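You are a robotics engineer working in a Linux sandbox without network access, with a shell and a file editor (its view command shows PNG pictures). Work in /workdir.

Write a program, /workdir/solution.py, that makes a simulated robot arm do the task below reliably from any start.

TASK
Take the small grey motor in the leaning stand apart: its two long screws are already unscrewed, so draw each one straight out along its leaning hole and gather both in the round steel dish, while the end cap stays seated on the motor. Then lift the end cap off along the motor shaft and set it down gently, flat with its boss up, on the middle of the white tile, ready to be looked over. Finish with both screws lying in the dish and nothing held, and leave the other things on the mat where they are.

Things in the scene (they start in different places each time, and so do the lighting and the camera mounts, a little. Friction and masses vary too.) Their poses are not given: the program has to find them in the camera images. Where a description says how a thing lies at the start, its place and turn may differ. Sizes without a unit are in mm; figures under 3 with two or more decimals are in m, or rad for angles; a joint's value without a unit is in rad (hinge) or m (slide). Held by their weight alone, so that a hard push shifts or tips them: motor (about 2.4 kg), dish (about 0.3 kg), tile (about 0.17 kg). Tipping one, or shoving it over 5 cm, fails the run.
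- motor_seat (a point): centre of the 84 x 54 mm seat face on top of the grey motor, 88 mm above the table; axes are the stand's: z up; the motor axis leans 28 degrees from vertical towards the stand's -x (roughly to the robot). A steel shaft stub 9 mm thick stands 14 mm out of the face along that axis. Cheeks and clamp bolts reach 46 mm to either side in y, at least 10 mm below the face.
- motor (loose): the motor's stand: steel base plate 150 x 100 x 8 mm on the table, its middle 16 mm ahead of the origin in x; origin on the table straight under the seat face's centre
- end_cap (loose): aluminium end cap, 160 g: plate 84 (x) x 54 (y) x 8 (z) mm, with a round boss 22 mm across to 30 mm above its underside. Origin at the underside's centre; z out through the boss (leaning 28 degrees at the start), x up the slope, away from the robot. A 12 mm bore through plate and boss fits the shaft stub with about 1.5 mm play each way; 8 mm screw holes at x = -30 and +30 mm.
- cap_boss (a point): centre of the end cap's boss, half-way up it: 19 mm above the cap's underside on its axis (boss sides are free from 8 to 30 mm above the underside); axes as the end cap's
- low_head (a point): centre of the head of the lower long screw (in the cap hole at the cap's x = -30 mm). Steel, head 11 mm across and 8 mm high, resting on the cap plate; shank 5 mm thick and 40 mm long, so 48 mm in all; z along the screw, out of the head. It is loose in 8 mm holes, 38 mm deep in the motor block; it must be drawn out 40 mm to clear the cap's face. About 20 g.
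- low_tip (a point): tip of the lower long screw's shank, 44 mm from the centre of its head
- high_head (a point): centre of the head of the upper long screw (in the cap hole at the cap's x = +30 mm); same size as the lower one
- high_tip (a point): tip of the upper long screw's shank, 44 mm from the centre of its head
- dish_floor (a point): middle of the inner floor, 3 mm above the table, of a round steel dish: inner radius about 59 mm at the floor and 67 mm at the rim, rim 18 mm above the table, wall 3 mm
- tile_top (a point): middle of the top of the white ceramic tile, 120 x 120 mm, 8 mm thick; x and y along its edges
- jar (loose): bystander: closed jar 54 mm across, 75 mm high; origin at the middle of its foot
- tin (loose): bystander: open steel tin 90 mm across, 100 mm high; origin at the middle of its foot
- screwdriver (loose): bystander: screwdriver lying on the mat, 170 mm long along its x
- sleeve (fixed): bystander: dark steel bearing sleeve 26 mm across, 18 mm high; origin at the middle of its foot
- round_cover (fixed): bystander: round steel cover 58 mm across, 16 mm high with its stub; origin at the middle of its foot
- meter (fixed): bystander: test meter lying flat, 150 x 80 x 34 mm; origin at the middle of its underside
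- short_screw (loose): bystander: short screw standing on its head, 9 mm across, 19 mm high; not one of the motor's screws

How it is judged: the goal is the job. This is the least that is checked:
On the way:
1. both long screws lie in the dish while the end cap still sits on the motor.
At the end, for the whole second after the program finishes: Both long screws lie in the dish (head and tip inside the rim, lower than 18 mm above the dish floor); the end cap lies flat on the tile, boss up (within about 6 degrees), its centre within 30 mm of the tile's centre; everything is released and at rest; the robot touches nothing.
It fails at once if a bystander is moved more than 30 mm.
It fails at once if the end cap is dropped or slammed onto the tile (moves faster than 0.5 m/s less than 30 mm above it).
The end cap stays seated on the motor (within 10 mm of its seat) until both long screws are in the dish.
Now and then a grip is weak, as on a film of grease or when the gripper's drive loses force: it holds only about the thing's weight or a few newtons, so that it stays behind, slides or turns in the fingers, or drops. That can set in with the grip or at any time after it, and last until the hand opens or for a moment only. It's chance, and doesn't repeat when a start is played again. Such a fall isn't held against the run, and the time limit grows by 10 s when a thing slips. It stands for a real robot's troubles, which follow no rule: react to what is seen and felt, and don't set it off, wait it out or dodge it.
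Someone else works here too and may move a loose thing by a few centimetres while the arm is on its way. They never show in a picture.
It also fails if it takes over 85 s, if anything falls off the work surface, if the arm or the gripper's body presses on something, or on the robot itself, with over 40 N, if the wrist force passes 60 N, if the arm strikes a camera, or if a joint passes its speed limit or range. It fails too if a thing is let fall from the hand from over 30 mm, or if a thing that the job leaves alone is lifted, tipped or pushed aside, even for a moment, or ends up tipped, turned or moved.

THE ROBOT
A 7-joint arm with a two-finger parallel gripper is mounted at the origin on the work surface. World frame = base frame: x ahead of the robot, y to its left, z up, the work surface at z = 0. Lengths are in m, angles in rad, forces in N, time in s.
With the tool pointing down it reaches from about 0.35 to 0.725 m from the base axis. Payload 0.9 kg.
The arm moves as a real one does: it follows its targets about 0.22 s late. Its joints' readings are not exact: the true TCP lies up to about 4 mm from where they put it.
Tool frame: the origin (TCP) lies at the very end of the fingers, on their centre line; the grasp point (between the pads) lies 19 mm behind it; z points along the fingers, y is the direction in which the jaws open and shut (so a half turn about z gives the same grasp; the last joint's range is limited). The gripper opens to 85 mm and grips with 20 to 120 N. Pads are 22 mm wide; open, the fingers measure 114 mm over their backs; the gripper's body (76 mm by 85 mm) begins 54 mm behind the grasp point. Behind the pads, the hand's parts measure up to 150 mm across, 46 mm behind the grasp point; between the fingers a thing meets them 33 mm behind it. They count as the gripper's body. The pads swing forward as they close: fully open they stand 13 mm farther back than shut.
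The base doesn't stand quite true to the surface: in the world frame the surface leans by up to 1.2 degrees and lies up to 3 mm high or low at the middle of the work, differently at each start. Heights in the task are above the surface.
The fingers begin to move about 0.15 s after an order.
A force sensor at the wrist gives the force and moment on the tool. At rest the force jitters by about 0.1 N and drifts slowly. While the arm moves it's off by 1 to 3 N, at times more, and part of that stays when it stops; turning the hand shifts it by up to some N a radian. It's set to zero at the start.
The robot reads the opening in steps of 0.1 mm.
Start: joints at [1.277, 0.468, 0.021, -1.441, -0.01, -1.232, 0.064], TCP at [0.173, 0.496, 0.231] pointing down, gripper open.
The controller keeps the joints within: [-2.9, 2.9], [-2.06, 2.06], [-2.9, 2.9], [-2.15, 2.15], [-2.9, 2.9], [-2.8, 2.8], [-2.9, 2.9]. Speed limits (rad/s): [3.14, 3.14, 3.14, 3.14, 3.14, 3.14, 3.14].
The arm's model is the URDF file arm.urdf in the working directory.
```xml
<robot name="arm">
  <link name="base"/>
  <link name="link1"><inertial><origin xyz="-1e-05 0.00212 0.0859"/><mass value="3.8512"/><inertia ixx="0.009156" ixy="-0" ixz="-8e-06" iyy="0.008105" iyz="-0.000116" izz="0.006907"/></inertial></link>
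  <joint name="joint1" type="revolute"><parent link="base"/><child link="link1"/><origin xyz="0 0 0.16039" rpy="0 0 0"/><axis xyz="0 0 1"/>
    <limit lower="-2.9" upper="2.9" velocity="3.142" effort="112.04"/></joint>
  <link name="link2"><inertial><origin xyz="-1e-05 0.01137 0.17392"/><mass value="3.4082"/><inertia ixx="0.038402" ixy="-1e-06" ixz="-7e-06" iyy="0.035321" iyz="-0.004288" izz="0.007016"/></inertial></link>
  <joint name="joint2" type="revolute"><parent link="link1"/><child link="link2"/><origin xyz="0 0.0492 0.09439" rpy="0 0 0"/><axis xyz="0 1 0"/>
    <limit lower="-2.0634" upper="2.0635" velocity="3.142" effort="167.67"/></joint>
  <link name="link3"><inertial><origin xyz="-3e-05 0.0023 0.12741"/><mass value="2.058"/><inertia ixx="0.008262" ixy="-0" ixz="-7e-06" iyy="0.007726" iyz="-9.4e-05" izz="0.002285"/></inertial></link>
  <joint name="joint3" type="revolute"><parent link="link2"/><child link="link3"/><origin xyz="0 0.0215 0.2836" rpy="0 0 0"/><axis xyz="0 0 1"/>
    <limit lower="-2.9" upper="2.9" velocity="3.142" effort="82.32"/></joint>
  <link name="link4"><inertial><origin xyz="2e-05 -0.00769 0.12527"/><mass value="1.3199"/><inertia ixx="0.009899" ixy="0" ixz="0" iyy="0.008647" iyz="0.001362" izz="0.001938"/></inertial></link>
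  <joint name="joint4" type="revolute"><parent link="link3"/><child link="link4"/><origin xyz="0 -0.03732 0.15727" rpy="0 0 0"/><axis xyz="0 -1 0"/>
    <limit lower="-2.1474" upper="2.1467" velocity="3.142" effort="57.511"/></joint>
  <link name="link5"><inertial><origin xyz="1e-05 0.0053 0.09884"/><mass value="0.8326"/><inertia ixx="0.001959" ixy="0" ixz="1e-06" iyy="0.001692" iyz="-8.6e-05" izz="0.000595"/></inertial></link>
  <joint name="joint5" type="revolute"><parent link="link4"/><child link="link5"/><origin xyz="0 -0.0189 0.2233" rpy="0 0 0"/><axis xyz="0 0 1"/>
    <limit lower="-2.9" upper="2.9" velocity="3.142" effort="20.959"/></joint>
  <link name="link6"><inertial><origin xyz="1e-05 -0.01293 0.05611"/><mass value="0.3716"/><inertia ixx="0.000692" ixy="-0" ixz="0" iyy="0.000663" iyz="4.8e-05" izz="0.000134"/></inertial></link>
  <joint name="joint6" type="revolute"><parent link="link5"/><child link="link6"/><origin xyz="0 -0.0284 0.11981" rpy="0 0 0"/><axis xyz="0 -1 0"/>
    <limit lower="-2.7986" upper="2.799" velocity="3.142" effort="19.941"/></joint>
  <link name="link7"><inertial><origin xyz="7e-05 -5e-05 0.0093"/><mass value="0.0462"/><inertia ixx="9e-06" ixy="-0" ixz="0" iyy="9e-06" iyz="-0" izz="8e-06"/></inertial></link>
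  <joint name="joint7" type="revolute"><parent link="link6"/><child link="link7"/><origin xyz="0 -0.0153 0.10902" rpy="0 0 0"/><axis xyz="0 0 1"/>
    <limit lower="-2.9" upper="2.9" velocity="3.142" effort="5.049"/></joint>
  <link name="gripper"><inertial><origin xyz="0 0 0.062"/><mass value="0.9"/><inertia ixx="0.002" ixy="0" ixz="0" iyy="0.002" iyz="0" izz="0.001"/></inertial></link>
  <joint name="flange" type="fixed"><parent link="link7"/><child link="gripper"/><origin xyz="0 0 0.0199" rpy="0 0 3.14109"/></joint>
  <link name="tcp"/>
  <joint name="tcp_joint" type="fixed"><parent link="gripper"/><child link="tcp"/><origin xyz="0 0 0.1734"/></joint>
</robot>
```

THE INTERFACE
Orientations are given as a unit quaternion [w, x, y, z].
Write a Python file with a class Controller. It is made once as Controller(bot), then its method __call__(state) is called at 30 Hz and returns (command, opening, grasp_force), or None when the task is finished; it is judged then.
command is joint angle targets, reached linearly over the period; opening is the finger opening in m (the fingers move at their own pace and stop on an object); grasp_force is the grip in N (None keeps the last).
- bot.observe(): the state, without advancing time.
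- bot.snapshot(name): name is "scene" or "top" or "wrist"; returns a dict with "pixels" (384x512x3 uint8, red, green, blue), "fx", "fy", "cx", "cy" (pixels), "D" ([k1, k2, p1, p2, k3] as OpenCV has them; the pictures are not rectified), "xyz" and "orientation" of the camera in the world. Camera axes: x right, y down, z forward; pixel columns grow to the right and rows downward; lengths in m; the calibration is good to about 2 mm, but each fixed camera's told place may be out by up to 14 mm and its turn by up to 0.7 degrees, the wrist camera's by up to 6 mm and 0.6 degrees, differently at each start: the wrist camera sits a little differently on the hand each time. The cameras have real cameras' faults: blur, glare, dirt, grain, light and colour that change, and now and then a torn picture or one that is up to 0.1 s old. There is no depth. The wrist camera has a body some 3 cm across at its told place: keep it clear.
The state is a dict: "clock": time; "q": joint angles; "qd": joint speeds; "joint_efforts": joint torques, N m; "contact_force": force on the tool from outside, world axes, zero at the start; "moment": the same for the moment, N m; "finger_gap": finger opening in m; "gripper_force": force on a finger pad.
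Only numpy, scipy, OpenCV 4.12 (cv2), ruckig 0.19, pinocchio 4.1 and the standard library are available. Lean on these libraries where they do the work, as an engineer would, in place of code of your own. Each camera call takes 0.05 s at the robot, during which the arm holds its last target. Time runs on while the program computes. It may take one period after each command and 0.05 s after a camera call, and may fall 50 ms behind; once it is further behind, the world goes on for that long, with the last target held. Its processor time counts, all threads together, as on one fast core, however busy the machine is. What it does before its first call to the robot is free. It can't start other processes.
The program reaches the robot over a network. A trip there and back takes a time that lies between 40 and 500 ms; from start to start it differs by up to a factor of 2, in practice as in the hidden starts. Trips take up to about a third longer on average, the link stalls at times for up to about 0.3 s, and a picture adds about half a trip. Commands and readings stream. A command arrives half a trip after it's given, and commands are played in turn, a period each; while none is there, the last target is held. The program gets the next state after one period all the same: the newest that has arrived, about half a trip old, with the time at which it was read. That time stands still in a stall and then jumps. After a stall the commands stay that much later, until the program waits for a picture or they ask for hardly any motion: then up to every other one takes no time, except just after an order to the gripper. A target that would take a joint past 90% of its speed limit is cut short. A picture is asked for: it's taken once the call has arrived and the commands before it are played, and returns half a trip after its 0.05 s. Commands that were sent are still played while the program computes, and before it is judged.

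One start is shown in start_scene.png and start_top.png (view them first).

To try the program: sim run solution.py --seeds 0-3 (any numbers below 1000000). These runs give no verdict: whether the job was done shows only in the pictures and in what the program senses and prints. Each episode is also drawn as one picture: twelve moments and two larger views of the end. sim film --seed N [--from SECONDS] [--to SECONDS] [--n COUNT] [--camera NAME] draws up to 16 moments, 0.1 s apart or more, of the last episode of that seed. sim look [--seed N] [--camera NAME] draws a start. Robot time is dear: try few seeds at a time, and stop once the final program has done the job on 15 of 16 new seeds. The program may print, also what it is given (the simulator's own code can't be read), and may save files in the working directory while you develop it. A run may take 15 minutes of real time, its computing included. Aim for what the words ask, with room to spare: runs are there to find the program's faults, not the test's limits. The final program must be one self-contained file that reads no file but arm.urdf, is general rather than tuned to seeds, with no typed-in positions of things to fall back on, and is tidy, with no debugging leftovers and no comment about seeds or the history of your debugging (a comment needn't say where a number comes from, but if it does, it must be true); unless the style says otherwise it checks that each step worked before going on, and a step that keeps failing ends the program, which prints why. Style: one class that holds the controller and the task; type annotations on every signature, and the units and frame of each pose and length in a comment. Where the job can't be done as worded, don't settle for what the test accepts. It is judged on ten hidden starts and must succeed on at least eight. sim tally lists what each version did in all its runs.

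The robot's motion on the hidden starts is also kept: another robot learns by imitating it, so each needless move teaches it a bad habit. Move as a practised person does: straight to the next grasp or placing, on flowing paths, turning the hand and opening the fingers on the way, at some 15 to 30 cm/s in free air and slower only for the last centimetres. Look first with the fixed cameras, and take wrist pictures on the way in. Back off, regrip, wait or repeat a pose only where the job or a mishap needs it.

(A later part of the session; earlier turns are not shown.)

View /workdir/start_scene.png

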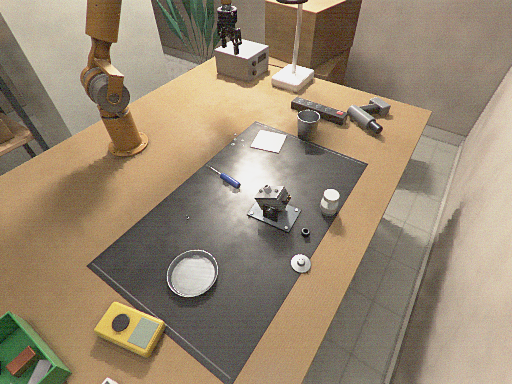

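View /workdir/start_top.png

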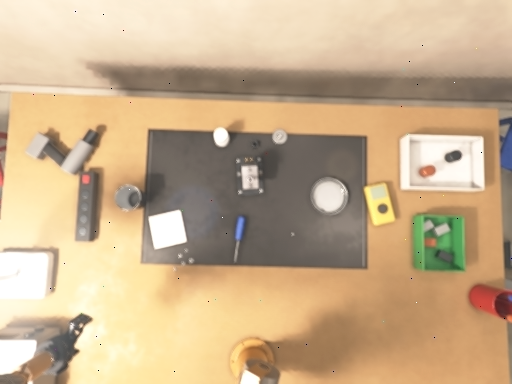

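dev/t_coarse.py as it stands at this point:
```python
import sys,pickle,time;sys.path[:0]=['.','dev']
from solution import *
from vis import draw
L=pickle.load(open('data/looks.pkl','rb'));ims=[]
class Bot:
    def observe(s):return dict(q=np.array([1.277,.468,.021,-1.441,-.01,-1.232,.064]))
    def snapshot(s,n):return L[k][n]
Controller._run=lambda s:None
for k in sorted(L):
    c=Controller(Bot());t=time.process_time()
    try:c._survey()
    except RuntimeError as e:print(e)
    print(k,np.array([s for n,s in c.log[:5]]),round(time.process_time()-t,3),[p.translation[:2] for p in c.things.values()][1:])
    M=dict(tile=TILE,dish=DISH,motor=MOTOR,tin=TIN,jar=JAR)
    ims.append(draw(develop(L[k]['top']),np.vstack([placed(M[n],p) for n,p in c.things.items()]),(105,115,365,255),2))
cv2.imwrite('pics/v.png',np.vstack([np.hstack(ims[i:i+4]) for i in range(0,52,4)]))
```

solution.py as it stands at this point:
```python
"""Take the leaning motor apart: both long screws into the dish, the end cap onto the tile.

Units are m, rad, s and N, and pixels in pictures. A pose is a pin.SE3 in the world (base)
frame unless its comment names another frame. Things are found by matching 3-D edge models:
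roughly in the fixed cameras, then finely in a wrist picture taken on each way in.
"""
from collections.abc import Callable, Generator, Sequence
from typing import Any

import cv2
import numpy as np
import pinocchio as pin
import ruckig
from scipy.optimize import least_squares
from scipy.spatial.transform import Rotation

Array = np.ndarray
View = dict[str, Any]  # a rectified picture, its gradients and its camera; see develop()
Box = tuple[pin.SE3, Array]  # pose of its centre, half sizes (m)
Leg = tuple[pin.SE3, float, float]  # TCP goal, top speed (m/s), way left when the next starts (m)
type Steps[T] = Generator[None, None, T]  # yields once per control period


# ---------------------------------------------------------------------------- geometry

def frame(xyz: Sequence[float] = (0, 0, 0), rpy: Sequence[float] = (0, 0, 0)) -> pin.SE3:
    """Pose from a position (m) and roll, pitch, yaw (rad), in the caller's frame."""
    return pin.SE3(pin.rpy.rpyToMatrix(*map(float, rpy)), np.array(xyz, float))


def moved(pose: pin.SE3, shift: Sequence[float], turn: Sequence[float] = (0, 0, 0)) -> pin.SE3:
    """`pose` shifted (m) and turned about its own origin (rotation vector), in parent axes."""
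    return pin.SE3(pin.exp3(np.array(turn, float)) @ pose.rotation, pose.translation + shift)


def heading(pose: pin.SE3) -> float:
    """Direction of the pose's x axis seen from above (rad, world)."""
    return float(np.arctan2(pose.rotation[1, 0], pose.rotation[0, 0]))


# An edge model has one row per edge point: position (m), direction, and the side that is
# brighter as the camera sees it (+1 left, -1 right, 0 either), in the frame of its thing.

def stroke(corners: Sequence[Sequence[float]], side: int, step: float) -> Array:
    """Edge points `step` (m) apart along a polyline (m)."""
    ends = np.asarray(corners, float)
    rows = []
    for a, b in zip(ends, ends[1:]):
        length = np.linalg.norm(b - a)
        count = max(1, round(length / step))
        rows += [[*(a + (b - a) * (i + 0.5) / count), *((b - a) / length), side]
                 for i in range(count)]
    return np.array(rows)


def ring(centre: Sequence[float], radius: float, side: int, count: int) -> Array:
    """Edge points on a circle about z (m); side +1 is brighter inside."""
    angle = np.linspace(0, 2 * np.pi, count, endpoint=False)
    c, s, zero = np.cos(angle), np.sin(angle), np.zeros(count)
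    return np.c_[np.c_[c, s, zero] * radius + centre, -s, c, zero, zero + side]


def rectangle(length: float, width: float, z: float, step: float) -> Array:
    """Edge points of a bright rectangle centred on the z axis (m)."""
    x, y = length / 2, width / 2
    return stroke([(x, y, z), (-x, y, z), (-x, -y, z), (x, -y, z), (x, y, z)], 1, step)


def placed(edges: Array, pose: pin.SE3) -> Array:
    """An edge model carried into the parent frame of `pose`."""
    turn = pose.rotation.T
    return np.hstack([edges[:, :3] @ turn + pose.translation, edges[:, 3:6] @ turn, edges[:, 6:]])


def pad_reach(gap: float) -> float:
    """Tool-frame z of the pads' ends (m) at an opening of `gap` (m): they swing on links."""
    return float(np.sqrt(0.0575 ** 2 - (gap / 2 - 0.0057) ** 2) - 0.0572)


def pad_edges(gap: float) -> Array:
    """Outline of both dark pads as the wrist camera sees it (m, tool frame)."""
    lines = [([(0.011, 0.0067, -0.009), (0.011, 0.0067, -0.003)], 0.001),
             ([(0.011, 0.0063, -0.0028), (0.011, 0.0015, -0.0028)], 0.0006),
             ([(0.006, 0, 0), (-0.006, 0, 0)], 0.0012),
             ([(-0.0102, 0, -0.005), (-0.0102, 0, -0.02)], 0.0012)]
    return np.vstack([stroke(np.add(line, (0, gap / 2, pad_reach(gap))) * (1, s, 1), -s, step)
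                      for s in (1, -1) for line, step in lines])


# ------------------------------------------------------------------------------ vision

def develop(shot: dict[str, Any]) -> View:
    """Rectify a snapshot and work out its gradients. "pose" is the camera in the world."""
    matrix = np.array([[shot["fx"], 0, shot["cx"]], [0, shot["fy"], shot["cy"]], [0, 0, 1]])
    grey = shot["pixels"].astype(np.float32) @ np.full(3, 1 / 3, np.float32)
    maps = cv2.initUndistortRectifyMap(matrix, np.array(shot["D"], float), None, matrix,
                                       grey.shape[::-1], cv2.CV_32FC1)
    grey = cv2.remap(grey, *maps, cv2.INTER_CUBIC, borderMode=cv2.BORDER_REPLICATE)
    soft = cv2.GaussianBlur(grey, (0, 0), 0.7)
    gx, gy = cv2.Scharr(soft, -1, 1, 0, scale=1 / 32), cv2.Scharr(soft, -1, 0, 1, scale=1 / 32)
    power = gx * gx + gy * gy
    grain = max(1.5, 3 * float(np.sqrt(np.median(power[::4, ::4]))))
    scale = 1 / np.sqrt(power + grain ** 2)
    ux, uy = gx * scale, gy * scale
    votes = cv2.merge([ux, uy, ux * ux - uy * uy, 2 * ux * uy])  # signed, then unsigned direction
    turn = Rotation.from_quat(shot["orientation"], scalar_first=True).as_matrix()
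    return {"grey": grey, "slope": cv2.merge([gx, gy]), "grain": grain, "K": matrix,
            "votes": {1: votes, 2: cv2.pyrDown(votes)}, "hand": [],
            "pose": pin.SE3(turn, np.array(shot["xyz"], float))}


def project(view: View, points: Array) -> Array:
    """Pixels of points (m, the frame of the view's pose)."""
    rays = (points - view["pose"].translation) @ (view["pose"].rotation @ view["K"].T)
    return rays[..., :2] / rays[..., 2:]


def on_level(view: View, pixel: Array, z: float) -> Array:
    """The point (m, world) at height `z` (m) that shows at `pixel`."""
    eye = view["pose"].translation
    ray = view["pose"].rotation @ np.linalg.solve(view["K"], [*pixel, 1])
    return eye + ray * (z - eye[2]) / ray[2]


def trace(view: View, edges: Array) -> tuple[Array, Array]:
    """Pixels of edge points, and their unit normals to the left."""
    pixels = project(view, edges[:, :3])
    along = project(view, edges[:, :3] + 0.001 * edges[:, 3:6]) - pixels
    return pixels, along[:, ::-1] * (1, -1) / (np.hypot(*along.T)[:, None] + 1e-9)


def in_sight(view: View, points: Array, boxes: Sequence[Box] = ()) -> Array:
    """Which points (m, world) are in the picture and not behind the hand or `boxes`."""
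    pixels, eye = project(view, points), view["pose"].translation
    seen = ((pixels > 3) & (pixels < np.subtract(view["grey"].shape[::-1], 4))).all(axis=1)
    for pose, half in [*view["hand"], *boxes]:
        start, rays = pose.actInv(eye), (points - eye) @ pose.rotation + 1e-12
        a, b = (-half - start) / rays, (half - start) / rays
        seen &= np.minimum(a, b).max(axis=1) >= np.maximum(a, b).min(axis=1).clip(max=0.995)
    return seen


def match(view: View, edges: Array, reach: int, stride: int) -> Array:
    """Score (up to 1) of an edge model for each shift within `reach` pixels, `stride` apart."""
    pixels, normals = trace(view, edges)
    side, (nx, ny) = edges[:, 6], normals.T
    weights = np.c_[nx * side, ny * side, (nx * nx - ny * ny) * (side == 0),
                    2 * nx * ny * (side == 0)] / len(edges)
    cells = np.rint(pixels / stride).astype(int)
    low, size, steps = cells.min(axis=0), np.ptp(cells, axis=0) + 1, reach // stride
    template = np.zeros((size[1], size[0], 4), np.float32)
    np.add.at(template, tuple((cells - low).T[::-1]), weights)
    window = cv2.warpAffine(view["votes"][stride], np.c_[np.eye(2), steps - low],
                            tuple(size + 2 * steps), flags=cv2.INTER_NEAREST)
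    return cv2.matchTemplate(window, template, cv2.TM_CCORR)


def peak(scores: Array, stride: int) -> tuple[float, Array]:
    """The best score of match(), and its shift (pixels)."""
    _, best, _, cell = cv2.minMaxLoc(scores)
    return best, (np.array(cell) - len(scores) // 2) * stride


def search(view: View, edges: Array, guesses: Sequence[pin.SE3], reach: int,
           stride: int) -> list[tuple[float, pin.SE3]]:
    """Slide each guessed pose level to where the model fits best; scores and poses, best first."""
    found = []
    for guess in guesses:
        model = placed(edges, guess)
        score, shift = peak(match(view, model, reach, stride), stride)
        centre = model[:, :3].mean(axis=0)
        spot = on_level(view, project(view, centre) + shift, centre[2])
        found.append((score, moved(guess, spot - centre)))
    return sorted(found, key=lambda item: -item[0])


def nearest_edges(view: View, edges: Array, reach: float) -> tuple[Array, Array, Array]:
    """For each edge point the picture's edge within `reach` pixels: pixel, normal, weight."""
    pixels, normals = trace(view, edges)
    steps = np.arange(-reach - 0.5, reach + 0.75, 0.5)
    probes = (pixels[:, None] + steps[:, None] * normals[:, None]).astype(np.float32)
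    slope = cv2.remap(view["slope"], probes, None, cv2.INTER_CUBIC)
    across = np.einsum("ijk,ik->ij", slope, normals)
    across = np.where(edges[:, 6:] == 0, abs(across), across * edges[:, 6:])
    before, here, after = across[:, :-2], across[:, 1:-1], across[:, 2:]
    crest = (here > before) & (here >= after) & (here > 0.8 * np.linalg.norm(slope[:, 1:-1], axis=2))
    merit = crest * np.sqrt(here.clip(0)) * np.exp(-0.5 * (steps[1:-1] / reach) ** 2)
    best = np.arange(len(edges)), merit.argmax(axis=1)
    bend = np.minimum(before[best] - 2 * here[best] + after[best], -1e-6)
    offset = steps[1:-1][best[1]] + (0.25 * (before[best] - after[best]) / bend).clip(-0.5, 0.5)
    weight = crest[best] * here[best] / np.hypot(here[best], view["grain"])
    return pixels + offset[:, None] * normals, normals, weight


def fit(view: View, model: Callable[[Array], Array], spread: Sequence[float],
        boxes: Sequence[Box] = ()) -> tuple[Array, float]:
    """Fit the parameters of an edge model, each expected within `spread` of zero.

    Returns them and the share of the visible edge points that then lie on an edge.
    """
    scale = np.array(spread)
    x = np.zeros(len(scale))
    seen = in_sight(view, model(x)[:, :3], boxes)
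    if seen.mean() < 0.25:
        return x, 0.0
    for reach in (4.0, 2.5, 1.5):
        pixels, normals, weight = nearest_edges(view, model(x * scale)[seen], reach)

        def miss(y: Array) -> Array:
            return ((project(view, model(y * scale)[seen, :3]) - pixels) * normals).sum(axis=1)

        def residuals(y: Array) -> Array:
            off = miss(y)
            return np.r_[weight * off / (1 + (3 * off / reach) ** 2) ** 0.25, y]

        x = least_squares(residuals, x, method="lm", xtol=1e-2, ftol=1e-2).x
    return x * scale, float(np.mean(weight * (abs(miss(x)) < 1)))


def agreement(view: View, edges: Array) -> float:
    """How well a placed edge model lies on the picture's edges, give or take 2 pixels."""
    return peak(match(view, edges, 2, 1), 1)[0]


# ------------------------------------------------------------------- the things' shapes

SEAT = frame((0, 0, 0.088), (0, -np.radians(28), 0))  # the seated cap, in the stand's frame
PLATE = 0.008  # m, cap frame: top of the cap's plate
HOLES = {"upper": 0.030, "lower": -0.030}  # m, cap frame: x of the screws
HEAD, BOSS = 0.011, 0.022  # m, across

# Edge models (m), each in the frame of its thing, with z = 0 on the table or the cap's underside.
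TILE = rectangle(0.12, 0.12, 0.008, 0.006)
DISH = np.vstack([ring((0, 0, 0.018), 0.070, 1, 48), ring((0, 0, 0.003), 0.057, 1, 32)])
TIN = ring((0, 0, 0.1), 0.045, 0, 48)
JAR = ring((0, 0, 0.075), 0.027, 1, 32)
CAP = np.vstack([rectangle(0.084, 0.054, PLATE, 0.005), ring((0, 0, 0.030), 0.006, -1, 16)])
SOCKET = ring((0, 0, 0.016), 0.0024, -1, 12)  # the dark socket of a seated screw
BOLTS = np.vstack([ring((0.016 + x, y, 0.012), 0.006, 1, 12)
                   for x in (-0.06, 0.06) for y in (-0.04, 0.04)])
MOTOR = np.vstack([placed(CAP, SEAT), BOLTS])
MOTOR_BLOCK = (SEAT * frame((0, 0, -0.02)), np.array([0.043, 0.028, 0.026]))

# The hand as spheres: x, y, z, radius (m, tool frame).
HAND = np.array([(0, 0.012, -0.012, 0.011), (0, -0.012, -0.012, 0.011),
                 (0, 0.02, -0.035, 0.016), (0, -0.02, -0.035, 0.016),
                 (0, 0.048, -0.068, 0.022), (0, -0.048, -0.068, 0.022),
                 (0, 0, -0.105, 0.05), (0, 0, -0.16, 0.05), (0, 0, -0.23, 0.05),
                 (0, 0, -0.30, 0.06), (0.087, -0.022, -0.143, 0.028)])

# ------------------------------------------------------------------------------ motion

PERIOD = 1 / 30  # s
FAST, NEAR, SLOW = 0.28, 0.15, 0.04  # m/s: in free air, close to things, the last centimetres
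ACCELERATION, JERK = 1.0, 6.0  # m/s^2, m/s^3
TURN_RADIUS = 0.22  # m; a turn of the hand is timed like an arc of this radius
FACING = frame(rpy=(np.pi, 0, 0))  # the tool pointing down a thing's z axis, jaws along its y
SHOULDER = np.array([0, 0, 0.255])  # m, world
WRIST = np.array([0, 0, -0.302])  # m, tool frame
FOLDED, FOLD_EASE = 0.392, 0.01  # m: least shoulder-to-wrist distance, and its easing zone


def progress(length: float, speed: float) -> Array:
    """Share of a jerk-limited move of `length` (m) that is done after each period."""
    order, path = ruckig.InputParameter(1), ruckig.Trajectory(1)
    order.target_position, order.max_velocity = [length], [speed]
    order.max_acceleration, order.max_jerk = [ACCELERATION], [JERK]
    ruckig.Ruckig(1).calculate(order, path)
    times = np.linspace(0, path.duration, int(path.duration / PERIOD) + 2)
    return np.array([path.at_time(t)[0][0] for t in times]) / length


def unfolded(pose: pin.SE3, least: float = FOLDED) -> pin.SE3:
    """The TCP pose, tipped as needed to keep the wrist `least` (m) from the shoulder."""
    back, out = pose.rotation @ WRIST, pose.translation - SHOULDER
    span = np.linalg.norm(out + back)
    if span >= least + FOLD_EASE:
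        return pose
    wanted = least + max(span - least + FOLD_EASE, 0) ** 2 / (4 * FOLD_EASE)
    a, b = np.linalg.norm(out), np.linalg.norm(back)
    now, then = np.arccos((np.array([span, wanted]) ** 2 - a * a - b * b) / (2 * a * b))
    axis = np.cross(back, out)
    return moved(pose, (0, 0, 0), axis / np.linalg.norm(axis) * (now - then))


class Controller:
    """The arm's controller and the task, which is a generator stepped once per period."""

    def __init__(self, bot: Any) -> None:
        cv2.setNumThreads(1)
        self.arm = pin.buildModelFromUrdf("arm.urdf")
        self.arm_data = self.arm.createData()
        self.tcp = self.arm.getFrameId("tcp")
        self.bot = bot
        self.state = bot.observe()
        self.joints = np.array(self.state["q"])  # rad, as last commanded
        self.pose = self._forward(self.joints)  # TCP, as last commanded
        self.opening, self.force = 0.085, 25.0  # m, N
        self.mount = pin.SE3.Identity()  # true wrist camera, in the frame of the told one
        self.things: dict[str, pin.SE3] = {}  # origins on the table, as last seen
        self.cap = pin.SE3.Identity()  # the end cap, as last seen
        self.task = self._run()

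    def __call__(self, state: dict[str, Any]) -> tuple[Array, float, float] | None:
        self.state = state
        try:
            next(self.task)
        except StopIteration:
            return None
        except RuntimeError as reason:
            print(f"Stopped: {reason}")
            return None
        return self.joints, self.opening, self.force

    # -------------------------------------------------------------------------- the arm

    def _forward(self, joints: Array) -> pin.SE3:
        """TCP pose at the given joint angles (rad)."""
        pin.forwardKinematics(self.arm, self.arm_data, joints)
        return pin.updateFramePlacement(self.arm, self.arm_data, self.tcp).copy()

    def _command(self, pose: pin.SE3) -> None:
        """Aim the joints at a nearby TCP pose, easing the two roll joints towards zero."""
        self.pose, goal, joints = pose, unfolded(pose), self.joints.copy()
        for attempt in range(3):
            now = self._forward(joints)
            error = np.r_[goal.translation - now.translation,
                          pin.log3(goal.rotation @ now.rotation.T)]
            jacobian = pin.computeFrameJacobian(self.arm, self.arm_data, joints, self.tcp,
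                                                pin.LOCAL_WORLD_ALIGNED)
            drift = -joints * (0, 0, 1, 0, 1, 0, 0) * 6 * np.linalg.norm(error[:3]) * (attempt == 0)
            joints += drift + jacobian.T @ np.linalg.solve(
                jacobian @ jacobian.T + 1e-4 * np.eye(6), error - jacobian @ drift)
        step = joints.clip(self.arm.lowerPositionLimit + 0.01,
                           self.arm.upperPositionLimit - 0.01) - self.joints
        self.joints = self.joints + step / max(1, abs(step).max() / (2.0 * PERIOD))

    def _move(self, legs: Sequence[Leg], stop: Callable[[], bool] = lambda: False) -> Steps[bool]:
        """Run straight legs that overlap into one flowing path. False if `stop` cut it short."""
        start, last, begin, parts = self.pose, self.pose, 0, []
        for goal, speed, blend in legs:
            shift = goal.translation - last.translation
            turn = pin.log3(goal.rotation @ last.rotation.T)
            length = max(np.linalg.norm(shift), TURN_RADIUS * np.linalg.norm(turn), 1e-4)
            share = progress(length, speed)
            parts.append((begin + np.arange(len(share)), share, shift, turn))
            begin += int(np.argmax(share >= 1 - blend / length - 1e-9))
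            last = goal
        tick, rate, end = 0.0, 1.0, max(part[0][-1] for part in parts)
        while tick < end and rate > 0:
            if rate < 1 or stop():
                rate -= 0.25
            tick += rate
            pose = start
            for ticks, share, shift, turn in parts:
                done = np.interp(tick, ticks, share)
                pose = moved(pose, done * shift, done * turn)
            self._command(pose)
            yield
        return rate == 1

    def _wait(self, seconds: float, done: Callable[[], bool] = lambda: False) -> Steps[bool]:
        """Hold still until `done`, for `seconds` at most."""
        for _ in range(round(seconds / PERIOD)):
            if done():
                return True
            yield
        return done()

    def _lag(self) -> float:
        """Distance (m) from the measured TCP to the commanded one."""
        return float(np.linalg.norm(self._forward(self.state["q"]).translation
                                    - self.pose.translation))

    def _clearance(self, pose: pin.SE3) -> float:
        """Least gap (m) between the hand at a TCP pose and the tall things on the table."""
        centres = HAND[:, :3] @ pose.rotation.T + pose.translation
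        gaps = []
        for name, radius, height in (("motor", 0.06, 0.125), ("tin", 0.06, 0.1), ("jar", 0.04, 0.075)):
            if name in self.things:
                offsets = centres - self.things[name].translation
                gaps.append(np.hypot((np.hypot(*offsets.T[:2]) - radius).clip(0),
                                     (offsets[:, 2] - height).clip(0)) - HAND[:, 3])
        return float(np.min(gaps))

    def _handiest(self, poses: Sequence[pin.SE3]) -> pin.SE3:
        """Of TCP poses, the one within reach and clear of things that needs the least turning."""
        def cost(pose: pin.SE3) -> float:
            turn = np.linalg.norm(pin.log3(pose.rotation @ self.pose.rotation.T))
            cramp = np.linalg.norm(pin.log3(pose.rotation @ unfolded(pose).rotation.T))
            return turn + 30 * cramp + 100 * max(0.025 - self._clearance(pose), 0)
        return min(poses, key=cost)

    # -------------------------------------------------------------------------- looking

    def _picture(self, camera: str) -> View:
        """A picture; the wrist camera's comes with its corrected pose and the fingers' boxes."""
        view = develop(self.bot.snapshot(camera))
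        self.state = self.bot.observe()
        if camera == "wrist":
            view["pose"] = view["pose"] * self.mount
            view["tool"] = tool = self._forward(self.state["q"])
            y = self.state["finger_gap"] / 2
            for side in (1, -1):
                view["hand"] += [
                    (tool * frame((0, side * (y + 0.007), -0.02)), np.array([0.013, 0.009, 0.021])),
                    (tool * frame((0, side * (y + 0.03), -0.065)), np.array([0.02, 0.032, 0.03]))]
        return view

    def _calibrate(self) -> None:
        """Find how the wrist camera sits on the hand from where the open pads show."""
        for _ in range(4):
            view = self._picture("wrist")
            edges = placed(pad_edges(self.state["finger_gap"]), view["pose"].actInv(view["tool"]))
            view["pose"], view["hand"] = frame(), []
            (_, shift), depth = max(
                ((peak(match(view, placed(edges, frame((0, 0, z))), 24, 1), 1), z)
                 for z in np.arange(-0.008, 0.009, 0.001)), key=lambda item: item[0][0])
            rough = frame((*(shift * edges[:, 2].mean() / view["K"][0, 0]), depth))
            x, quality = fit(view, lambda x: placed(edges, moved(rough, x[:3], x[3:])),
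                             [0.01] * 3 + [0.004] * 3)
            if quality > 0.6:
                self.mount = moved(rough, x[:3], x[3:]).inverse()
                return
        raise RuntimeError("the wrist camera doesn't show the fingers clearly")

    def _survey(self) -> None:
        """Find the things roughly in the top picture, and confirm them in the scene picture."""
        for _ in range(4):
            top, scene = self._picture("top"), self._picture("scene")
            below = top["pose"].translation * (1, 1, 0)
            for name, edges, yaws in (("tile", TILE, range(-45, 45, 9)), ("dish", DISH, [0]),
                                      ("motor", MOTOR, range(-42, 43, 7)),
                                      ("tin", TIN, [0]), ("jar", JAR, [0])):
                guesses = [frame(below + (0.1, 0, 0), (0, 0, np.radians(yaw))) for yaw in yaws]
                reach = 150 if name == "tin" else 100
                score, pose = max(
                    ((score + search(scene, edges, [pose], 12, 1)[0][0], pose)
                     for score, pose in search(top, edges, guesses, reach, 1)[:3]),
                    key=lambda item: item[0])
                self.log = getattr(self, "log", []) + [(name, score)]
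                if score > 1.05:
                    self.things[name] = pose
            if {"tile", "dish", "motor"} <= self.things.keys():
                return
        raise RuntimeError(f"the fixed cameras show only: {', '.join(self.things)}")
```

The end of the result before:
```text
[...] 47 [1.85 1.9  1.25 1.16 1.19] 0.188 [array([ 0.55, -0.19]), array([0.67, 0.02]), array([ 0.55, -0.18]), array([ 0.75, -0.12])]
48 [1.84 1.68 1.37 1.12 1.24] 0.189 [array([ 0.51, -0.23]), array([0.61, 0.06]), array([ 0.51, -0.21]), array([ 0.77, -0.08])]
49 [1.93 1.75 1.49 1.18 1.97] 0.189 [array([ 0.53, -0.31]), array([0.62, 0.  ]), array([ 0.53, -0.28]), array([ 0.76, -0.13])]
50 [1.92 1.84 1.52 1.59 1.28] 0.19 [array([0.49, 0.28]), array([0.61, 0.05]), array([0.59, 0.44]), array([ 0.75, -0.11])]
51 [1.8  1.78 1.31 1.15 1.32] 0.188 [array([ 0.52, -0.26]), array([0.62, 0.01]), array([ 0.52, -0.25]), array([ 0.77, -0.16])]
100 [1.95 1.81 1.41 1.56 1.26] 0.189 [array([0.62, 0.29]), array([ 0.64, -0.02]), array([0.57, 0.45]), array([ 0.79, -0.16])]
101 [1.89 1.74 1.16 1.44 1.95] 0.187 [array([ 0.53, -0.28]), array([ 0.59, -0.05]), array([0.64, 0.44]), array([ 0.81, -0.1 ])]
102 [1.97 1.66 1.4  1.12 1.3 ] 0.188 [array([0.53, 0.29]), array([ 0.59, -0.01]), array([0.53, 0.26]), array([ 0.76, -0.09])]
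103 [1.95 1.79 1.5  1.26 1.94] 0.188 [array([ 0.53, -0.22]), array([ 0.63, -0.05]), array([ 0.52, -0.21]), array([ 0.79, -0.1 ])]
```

```bash
cd /workdir; python - <<'E'
s=open('solution.py').read()
i=s.index('    def _survey(self)')
s=s[:i]+'''    def _survey(self) -> None:
        """Find the things roughly: blobs in the top picture, confirmed by edges in both."""
        for _ in range(4):
            top, scene = self._picture("top"), self._picture("scene")
            self.things = {}
            for name, (edges, shade, height, degrees) in LOOKS.items():
                yaws, rated = np.radians(degrees), []
                for spot in blobs(top, shade, height, yaws[::2], list(self.things.values())):
                    guesses = [frame(spot, (0, 0, yaw)) for yaw in yaws]
                    score, pose = search(top, edges, guesses, 10, 1)[0]
                    score = search(top, edges, [pose], 2, 1)[0][0]
                    rated.append((score + search(scene, edges, [pose], 12, 1)[0][0], pose))
                score, pose = max(rated, key=lambda item: item[0])
                self.log = getattr(self, "log", []) + [(name, sorted(r[0] for r in rated)[-2:])]
                if score > 1.0:
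                    self.things[name] = pose
            if {"tile", "dish", "motor"} <= self.things.keys():
                return
        raise RuntimeError(f"the fixed cameras show only: {', '.join(self.things)}")
'''
s=s.replace('''def nearest_edges(''','''def blobs(view: View, shade: Array, z: float, yaws: Array, taken: Sequence[pin.SE3]) -> list[Array]:
    """The four places on the table (m, world) that look most like `shade` at height `z` (m)."""
    grid = np.dstack(np.meshgrid(np.arange(0.28, 0.88, CELL), np.arange(-0.62, 0.62, CELL), [z],
                                 indexing="ij"))
    plan = cv2.remap(view["grey"], project(view, grid).astype(np.float32), None, cv2.INTER_LINEAR)
    half, soft = len(shade) // 2, cv2.GaussianBlur(shade.astype(np.float32), (0, 0), 0.8)
    turned = [cv2.warpAffine(soft, cv2.getRotationMatrix2D((half, half), np.degrees(yaw), 1),
                             soft.shape) for yaw in yaws]
    scores = np.max([cv2.matchTemplate(plan, t, cv2.TM_CCOEFF_NORMED) for t in turned], axis=0)
    grid = grid[half:-half, half:-half] * (1, 1, 0)
    for pose in taken:
        scores[np.linalg.norm(grid - pose.translation, axis=2) < 0.1] = -1
    spots = []
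    for _ in range(4):
        spots.append(grid[np.unravel_index(scores.argmax(), scores.shape)])
        scores[np.linalg.norm(grid - spots[-1], axis=2) < 0.07] = -1
    return spots


def nearest_edges(''')
s=s.replace('JAR = ring((0, 0, 0.075), 0.027, 1, 32)\n','')
s=s.replace('''
# The hand as spheres''','''
# For the first look: edges, brightness from above, its height (m), and the yaws to try (degrees).
CELL = 0.004  # m, grid of the brightness patterns
X, Y = np.mgrid[-21:22, -21:22] * CELL  # m, frame of the thing
LOOKS = {
    "tile": (TILE, np.maximum(abs(X), abs(Y)) < 0.06, 0.008, range(-45, 45, 5)),
    "dish": (DISH, np.interp(np.hypot(X, Y), [0.052, 0.058, 0.068, 0.072], [1, 0.5, 0.4, 0]),
             0.01, [0]),
    "motor": (MOTOR, ((abs(X + 0.004) < 0.038) & (abs(Y) < 0.027))
              + 1.5 * (np.hypot(abs(X - 0.015) - 0.056, abs(Y) - 0.037) < 0.007),
              0.08, range(-45, 46, 5)),
    "tin": (TIN, np.hypot(X, Y) > 0.04, 0.1, [0])}

# The hand as spheres''')
s=s.replace(', ("tin", 0.06, 0.1), ("jar", 0.04, 0.075)):',', ("tin", 0.06, 0.1)):')
open('solution.py','w').write(s)
E
sed -i 's/,jar=JAR//; s/np.array(\[s for n,s in c.log\[:5\]\])/np.array([s for n,s in c.log[:4]]).ravel()/; s/\[1:\])/[2:])/' dev/t_coarse.py;  OMP_NUM_THREADS=1 python dev/t_coarse.py
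```

View /workdir/pics/v.png

```text
4 [1.14 1.94 0.91 1.83 0.72 1.57 0.93 1.37] 0.286 [array([ 0.64, -0.01]), array([0.6 , 0.33])]
5 [1.16 1.94 0.98 1.8  0.69 1.53 0.51 0.88] 0.272 [array([0.67, 0.  ])]
6 [1.09 1.86 0.72 1.77 0.49 1.36 0.48 0.54] 0.271 [array([0.62, 0.  ])]
7 [1.17 1.98 0.65 1.91 0.63 1.49 0.83 1.08] 0.269 [array([0.65, 0.05]), array([0.61, 0.34])]
8 [1.14 1.95 0.74 1.87 0.61 1.47 0.64 0.86] 0.269 [array([0.56, 0.02])]
9 [1.1  1.91 0.94 1.75 0.66 1.64 0.57 0.84] 0.269 [array([0.66, 0.  ])]
10 [1.12 1.94 0.8  1.88 0.57 1.25 0.66 1.31] 0.266 [array([ 0.66, -0.02]), array([0.57, 0.37])]
11 [1.16 1.95 0.9  1.79 0.68 1.51 0.58 0.94] 0.269 [array([ 0.58, -0.04])]
12 [1.22 1.96 0.85 1.83 0.63 1.58 0.53 0.73] 0.274 [array([0.66, 0.04])]
13 [1.02 1.95 0.73 1.87 0.56 1.45 0.49 0.76] 0.285 [array([0.58, 0.01])]
14 [1.11 1.94 1.   1.86 0.56 1.53 0.57 0.94] 0.281 [array([ 0.63, -0.02])]
15 [1.19 1.96 0.9  1.95 0.62 1.43 0.51 0.87] 0.283 [array([ 0.6 , -0.01])]
16 [1.2  1.96 0.97 1.77 0.56 1.44 0.54 0.94] 0.271 [array([ 0.59, -0.02])]
17 [1.18 1.79 0.93 1.89 0.6  1.45 0.84 0.84] 0.269 [array([ 0.62, -0.09])]
18 [1.2  1.93 1.09 1.9  0.69 1.43 0.74 0.88] 0.269 [array([0.65, 0.03])]
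19 [1.09 1.97 0.78 1.89 0.74 1.44 0.81 1.27] 0.269 [array([0.57, 0.04]), array([0.61, 0.34])]
20 [1.13 1.96 0.69 1.84 0.6  1.51 0.84 0.84] 0.27 [array([ 0.61, -0.02])]
21 [1.07 1.94 0.94 1.89 0.6  1.37 0.9  1.41] 0.274 [array([ 0.6 , -0.02]), array([0.64, 0.38])]
22 [1.25 1.97 0.7  1.7  0.66 1.5  0.77 0.85] 0.275 [array([ 0.62, -0.02])]
23 [1.18 1.94 0.92 1.9  0.63 1.53 0.95 1.01] 0.271 [array([0.68, 0.01]), array([0.59, 0.32])]
24 [1.14 1.96 0.88 1.91 0.63 1.55 0.78 1.21] 0.271 [array([ 0.63, -0.03]), array([0.59, 0.34])]
25 [1.15 1.96 0.8  1.71 0.69 1.44 0.59 0.63] 0.27 [array([ 0.58, -0.06])]
26 [1.11 1.94 0.79 1.87 0.65 1.55 0.95 1.  ] 0.268 [array([0.63, 0.02]), array([0.46, 0.57])]
27 [1.12 1.63 0.9  1.86 0.62 1.34 0.68 0.97] 0.271 [array([ 0.62, -0.01])]
28 [1.14 1.95 0.8  1.84 0.64 1.52 0.92 0.95] 0.272 [array([0.65, 0.07])]
29 [1.23 1.97 0.9  1.85 0.62 1.54 0.89 1.1 ] 0.27 [array([ 0.57, -0.04]), array([0.63, 0.36])]
30 [1.12 1.94 0.97 1.66 0.69 1.57 0.52 0.55] 0.275 [array([ 0.62, -0.03])]
31 [1.19 1.95 0.75 1.84 0.57 1.33 0.64 0.99] 0.273 [array([0.68, 0.02])]
32 [1.29 1.95 0.54 1.96 0.63 1.62 0.63 1.33] 0.27 [array([ 0.6 , -0.01]), array([0.55, 0.37])]
33 [1.19 1.96 0.82 1.93 0.61 1.38 0.94 1.24] 0.273 [array([0.65, 0.  ]), array([0.56, 0.36])]
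34 [1.12 1.84 0.78 1.79 0.56 1.4  0.71 0.86] 0.269 [array([0.56, 0.04])]
35 [1.17 1.96 0.98 1.95 0.68 1.6  0.8  0.9 ] 0.263 [array([0.62, 0.04])]
36 [1.09 1.96 0.93 1.89 0.57 1.49 0.54 1.06] 0.263 [array([ 0.59, -0.03]), array([0.6 , 0.37])]
37 [1.   1.94 0.59 1.53 0.61 1.45 0.62 0.62] 0.262 [array([0.66, 0.  ])]
38 [1.22 1.97 0.89 1.63 0.6  1.42 0.58 0.77] 0.258 [array([0.59, 0.02])]
39 [1.26 1.82 0.78 1.97 0.64 1.54 0.83 1.15] 0.256 [array([ 0.58, -0.05]), array([0.6 , 0.36])]
40 [1.14 1.93 0.76 1.8  0.59 1.28 0.54 0.77] 0.259 [array([0.62, 0.02])]
41 [1.   1.95 0.72 1.83 0.71 1.63 0.52 1.29] 0.26 [array([0.6 , 0.04]), array([0.64, 0.42])]
42 [1.16 1.96 1.09 1.69 0.64 1.63 0.52 0.86] 0.262 [array([ 0.66, -0.  ])]
43 [1.1  1.95 0.73 1.9  0.6  1.68 0.86 1.1 ] 0.262 [array([ 0.67, -0.  ]), array([0.58, 0.35])]
44 [1.16 1.96 0.77 1.88 0.57 1.59 0.55 0.78] 0.259 [array([0.6, 0. ])]
45 [0.89 1.9  0.69 1.38 0.62 1.61 0.61 0.74] 0.262 [array([ 0.65, -0.04])]
46 [1.22 1.92 0.82 1.55 0.55 1.3  0.67 0.81] 0.264 [array([0.66, 0.02])]
47 [1.16 1.94 0.91 1.87 0.56 1.37 0.73 0.78] 0.264 [array([0.67, 0.02])]
48 [1.07 1.88 0.76 1.69 0.5  1.37 0.65 0.9 ] 0.26 [array([0.61, 0.06])]
49 [1.19 1.95 0.93 1.84 0.6  1.49 0.9  1.04] 0.26 [array([0.62, 0.  ]), array([0.61, 0.35])]
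50 [1.13 1.91 0.86 1.86 0.61 1.64 0.89 0.96] 0.267 [array([0.6 , 0.06])]
51 [1.14 1.8  0.81 1.8  0.55 1.22 0.88 1.08] 0.267 [array([0.62, 0.01]), array([0.6 , 0.34])]
100 [1.28 1.94 0.83 1.86 0.68 1.55 0.92 1.07] 0.263 [array([ 0.64, -0.02]), array([0.55, 0.36])]
101 [1.14 1.96 0.72 1.75 0.65 1.41 0.54 0.67] 0.269 [array([ 0.59, -0.05])]
102 [1.21 1.95 0.57 1.66 0.6  1.42 0.57 0.9 ] 0.262 [array([ 0.59, -0.01])]
103 [1.12 1.95 0.68 1.79 0.53 1.5  0.57 0.99] 0.259 [array([ 0.64, -0.05])]
```

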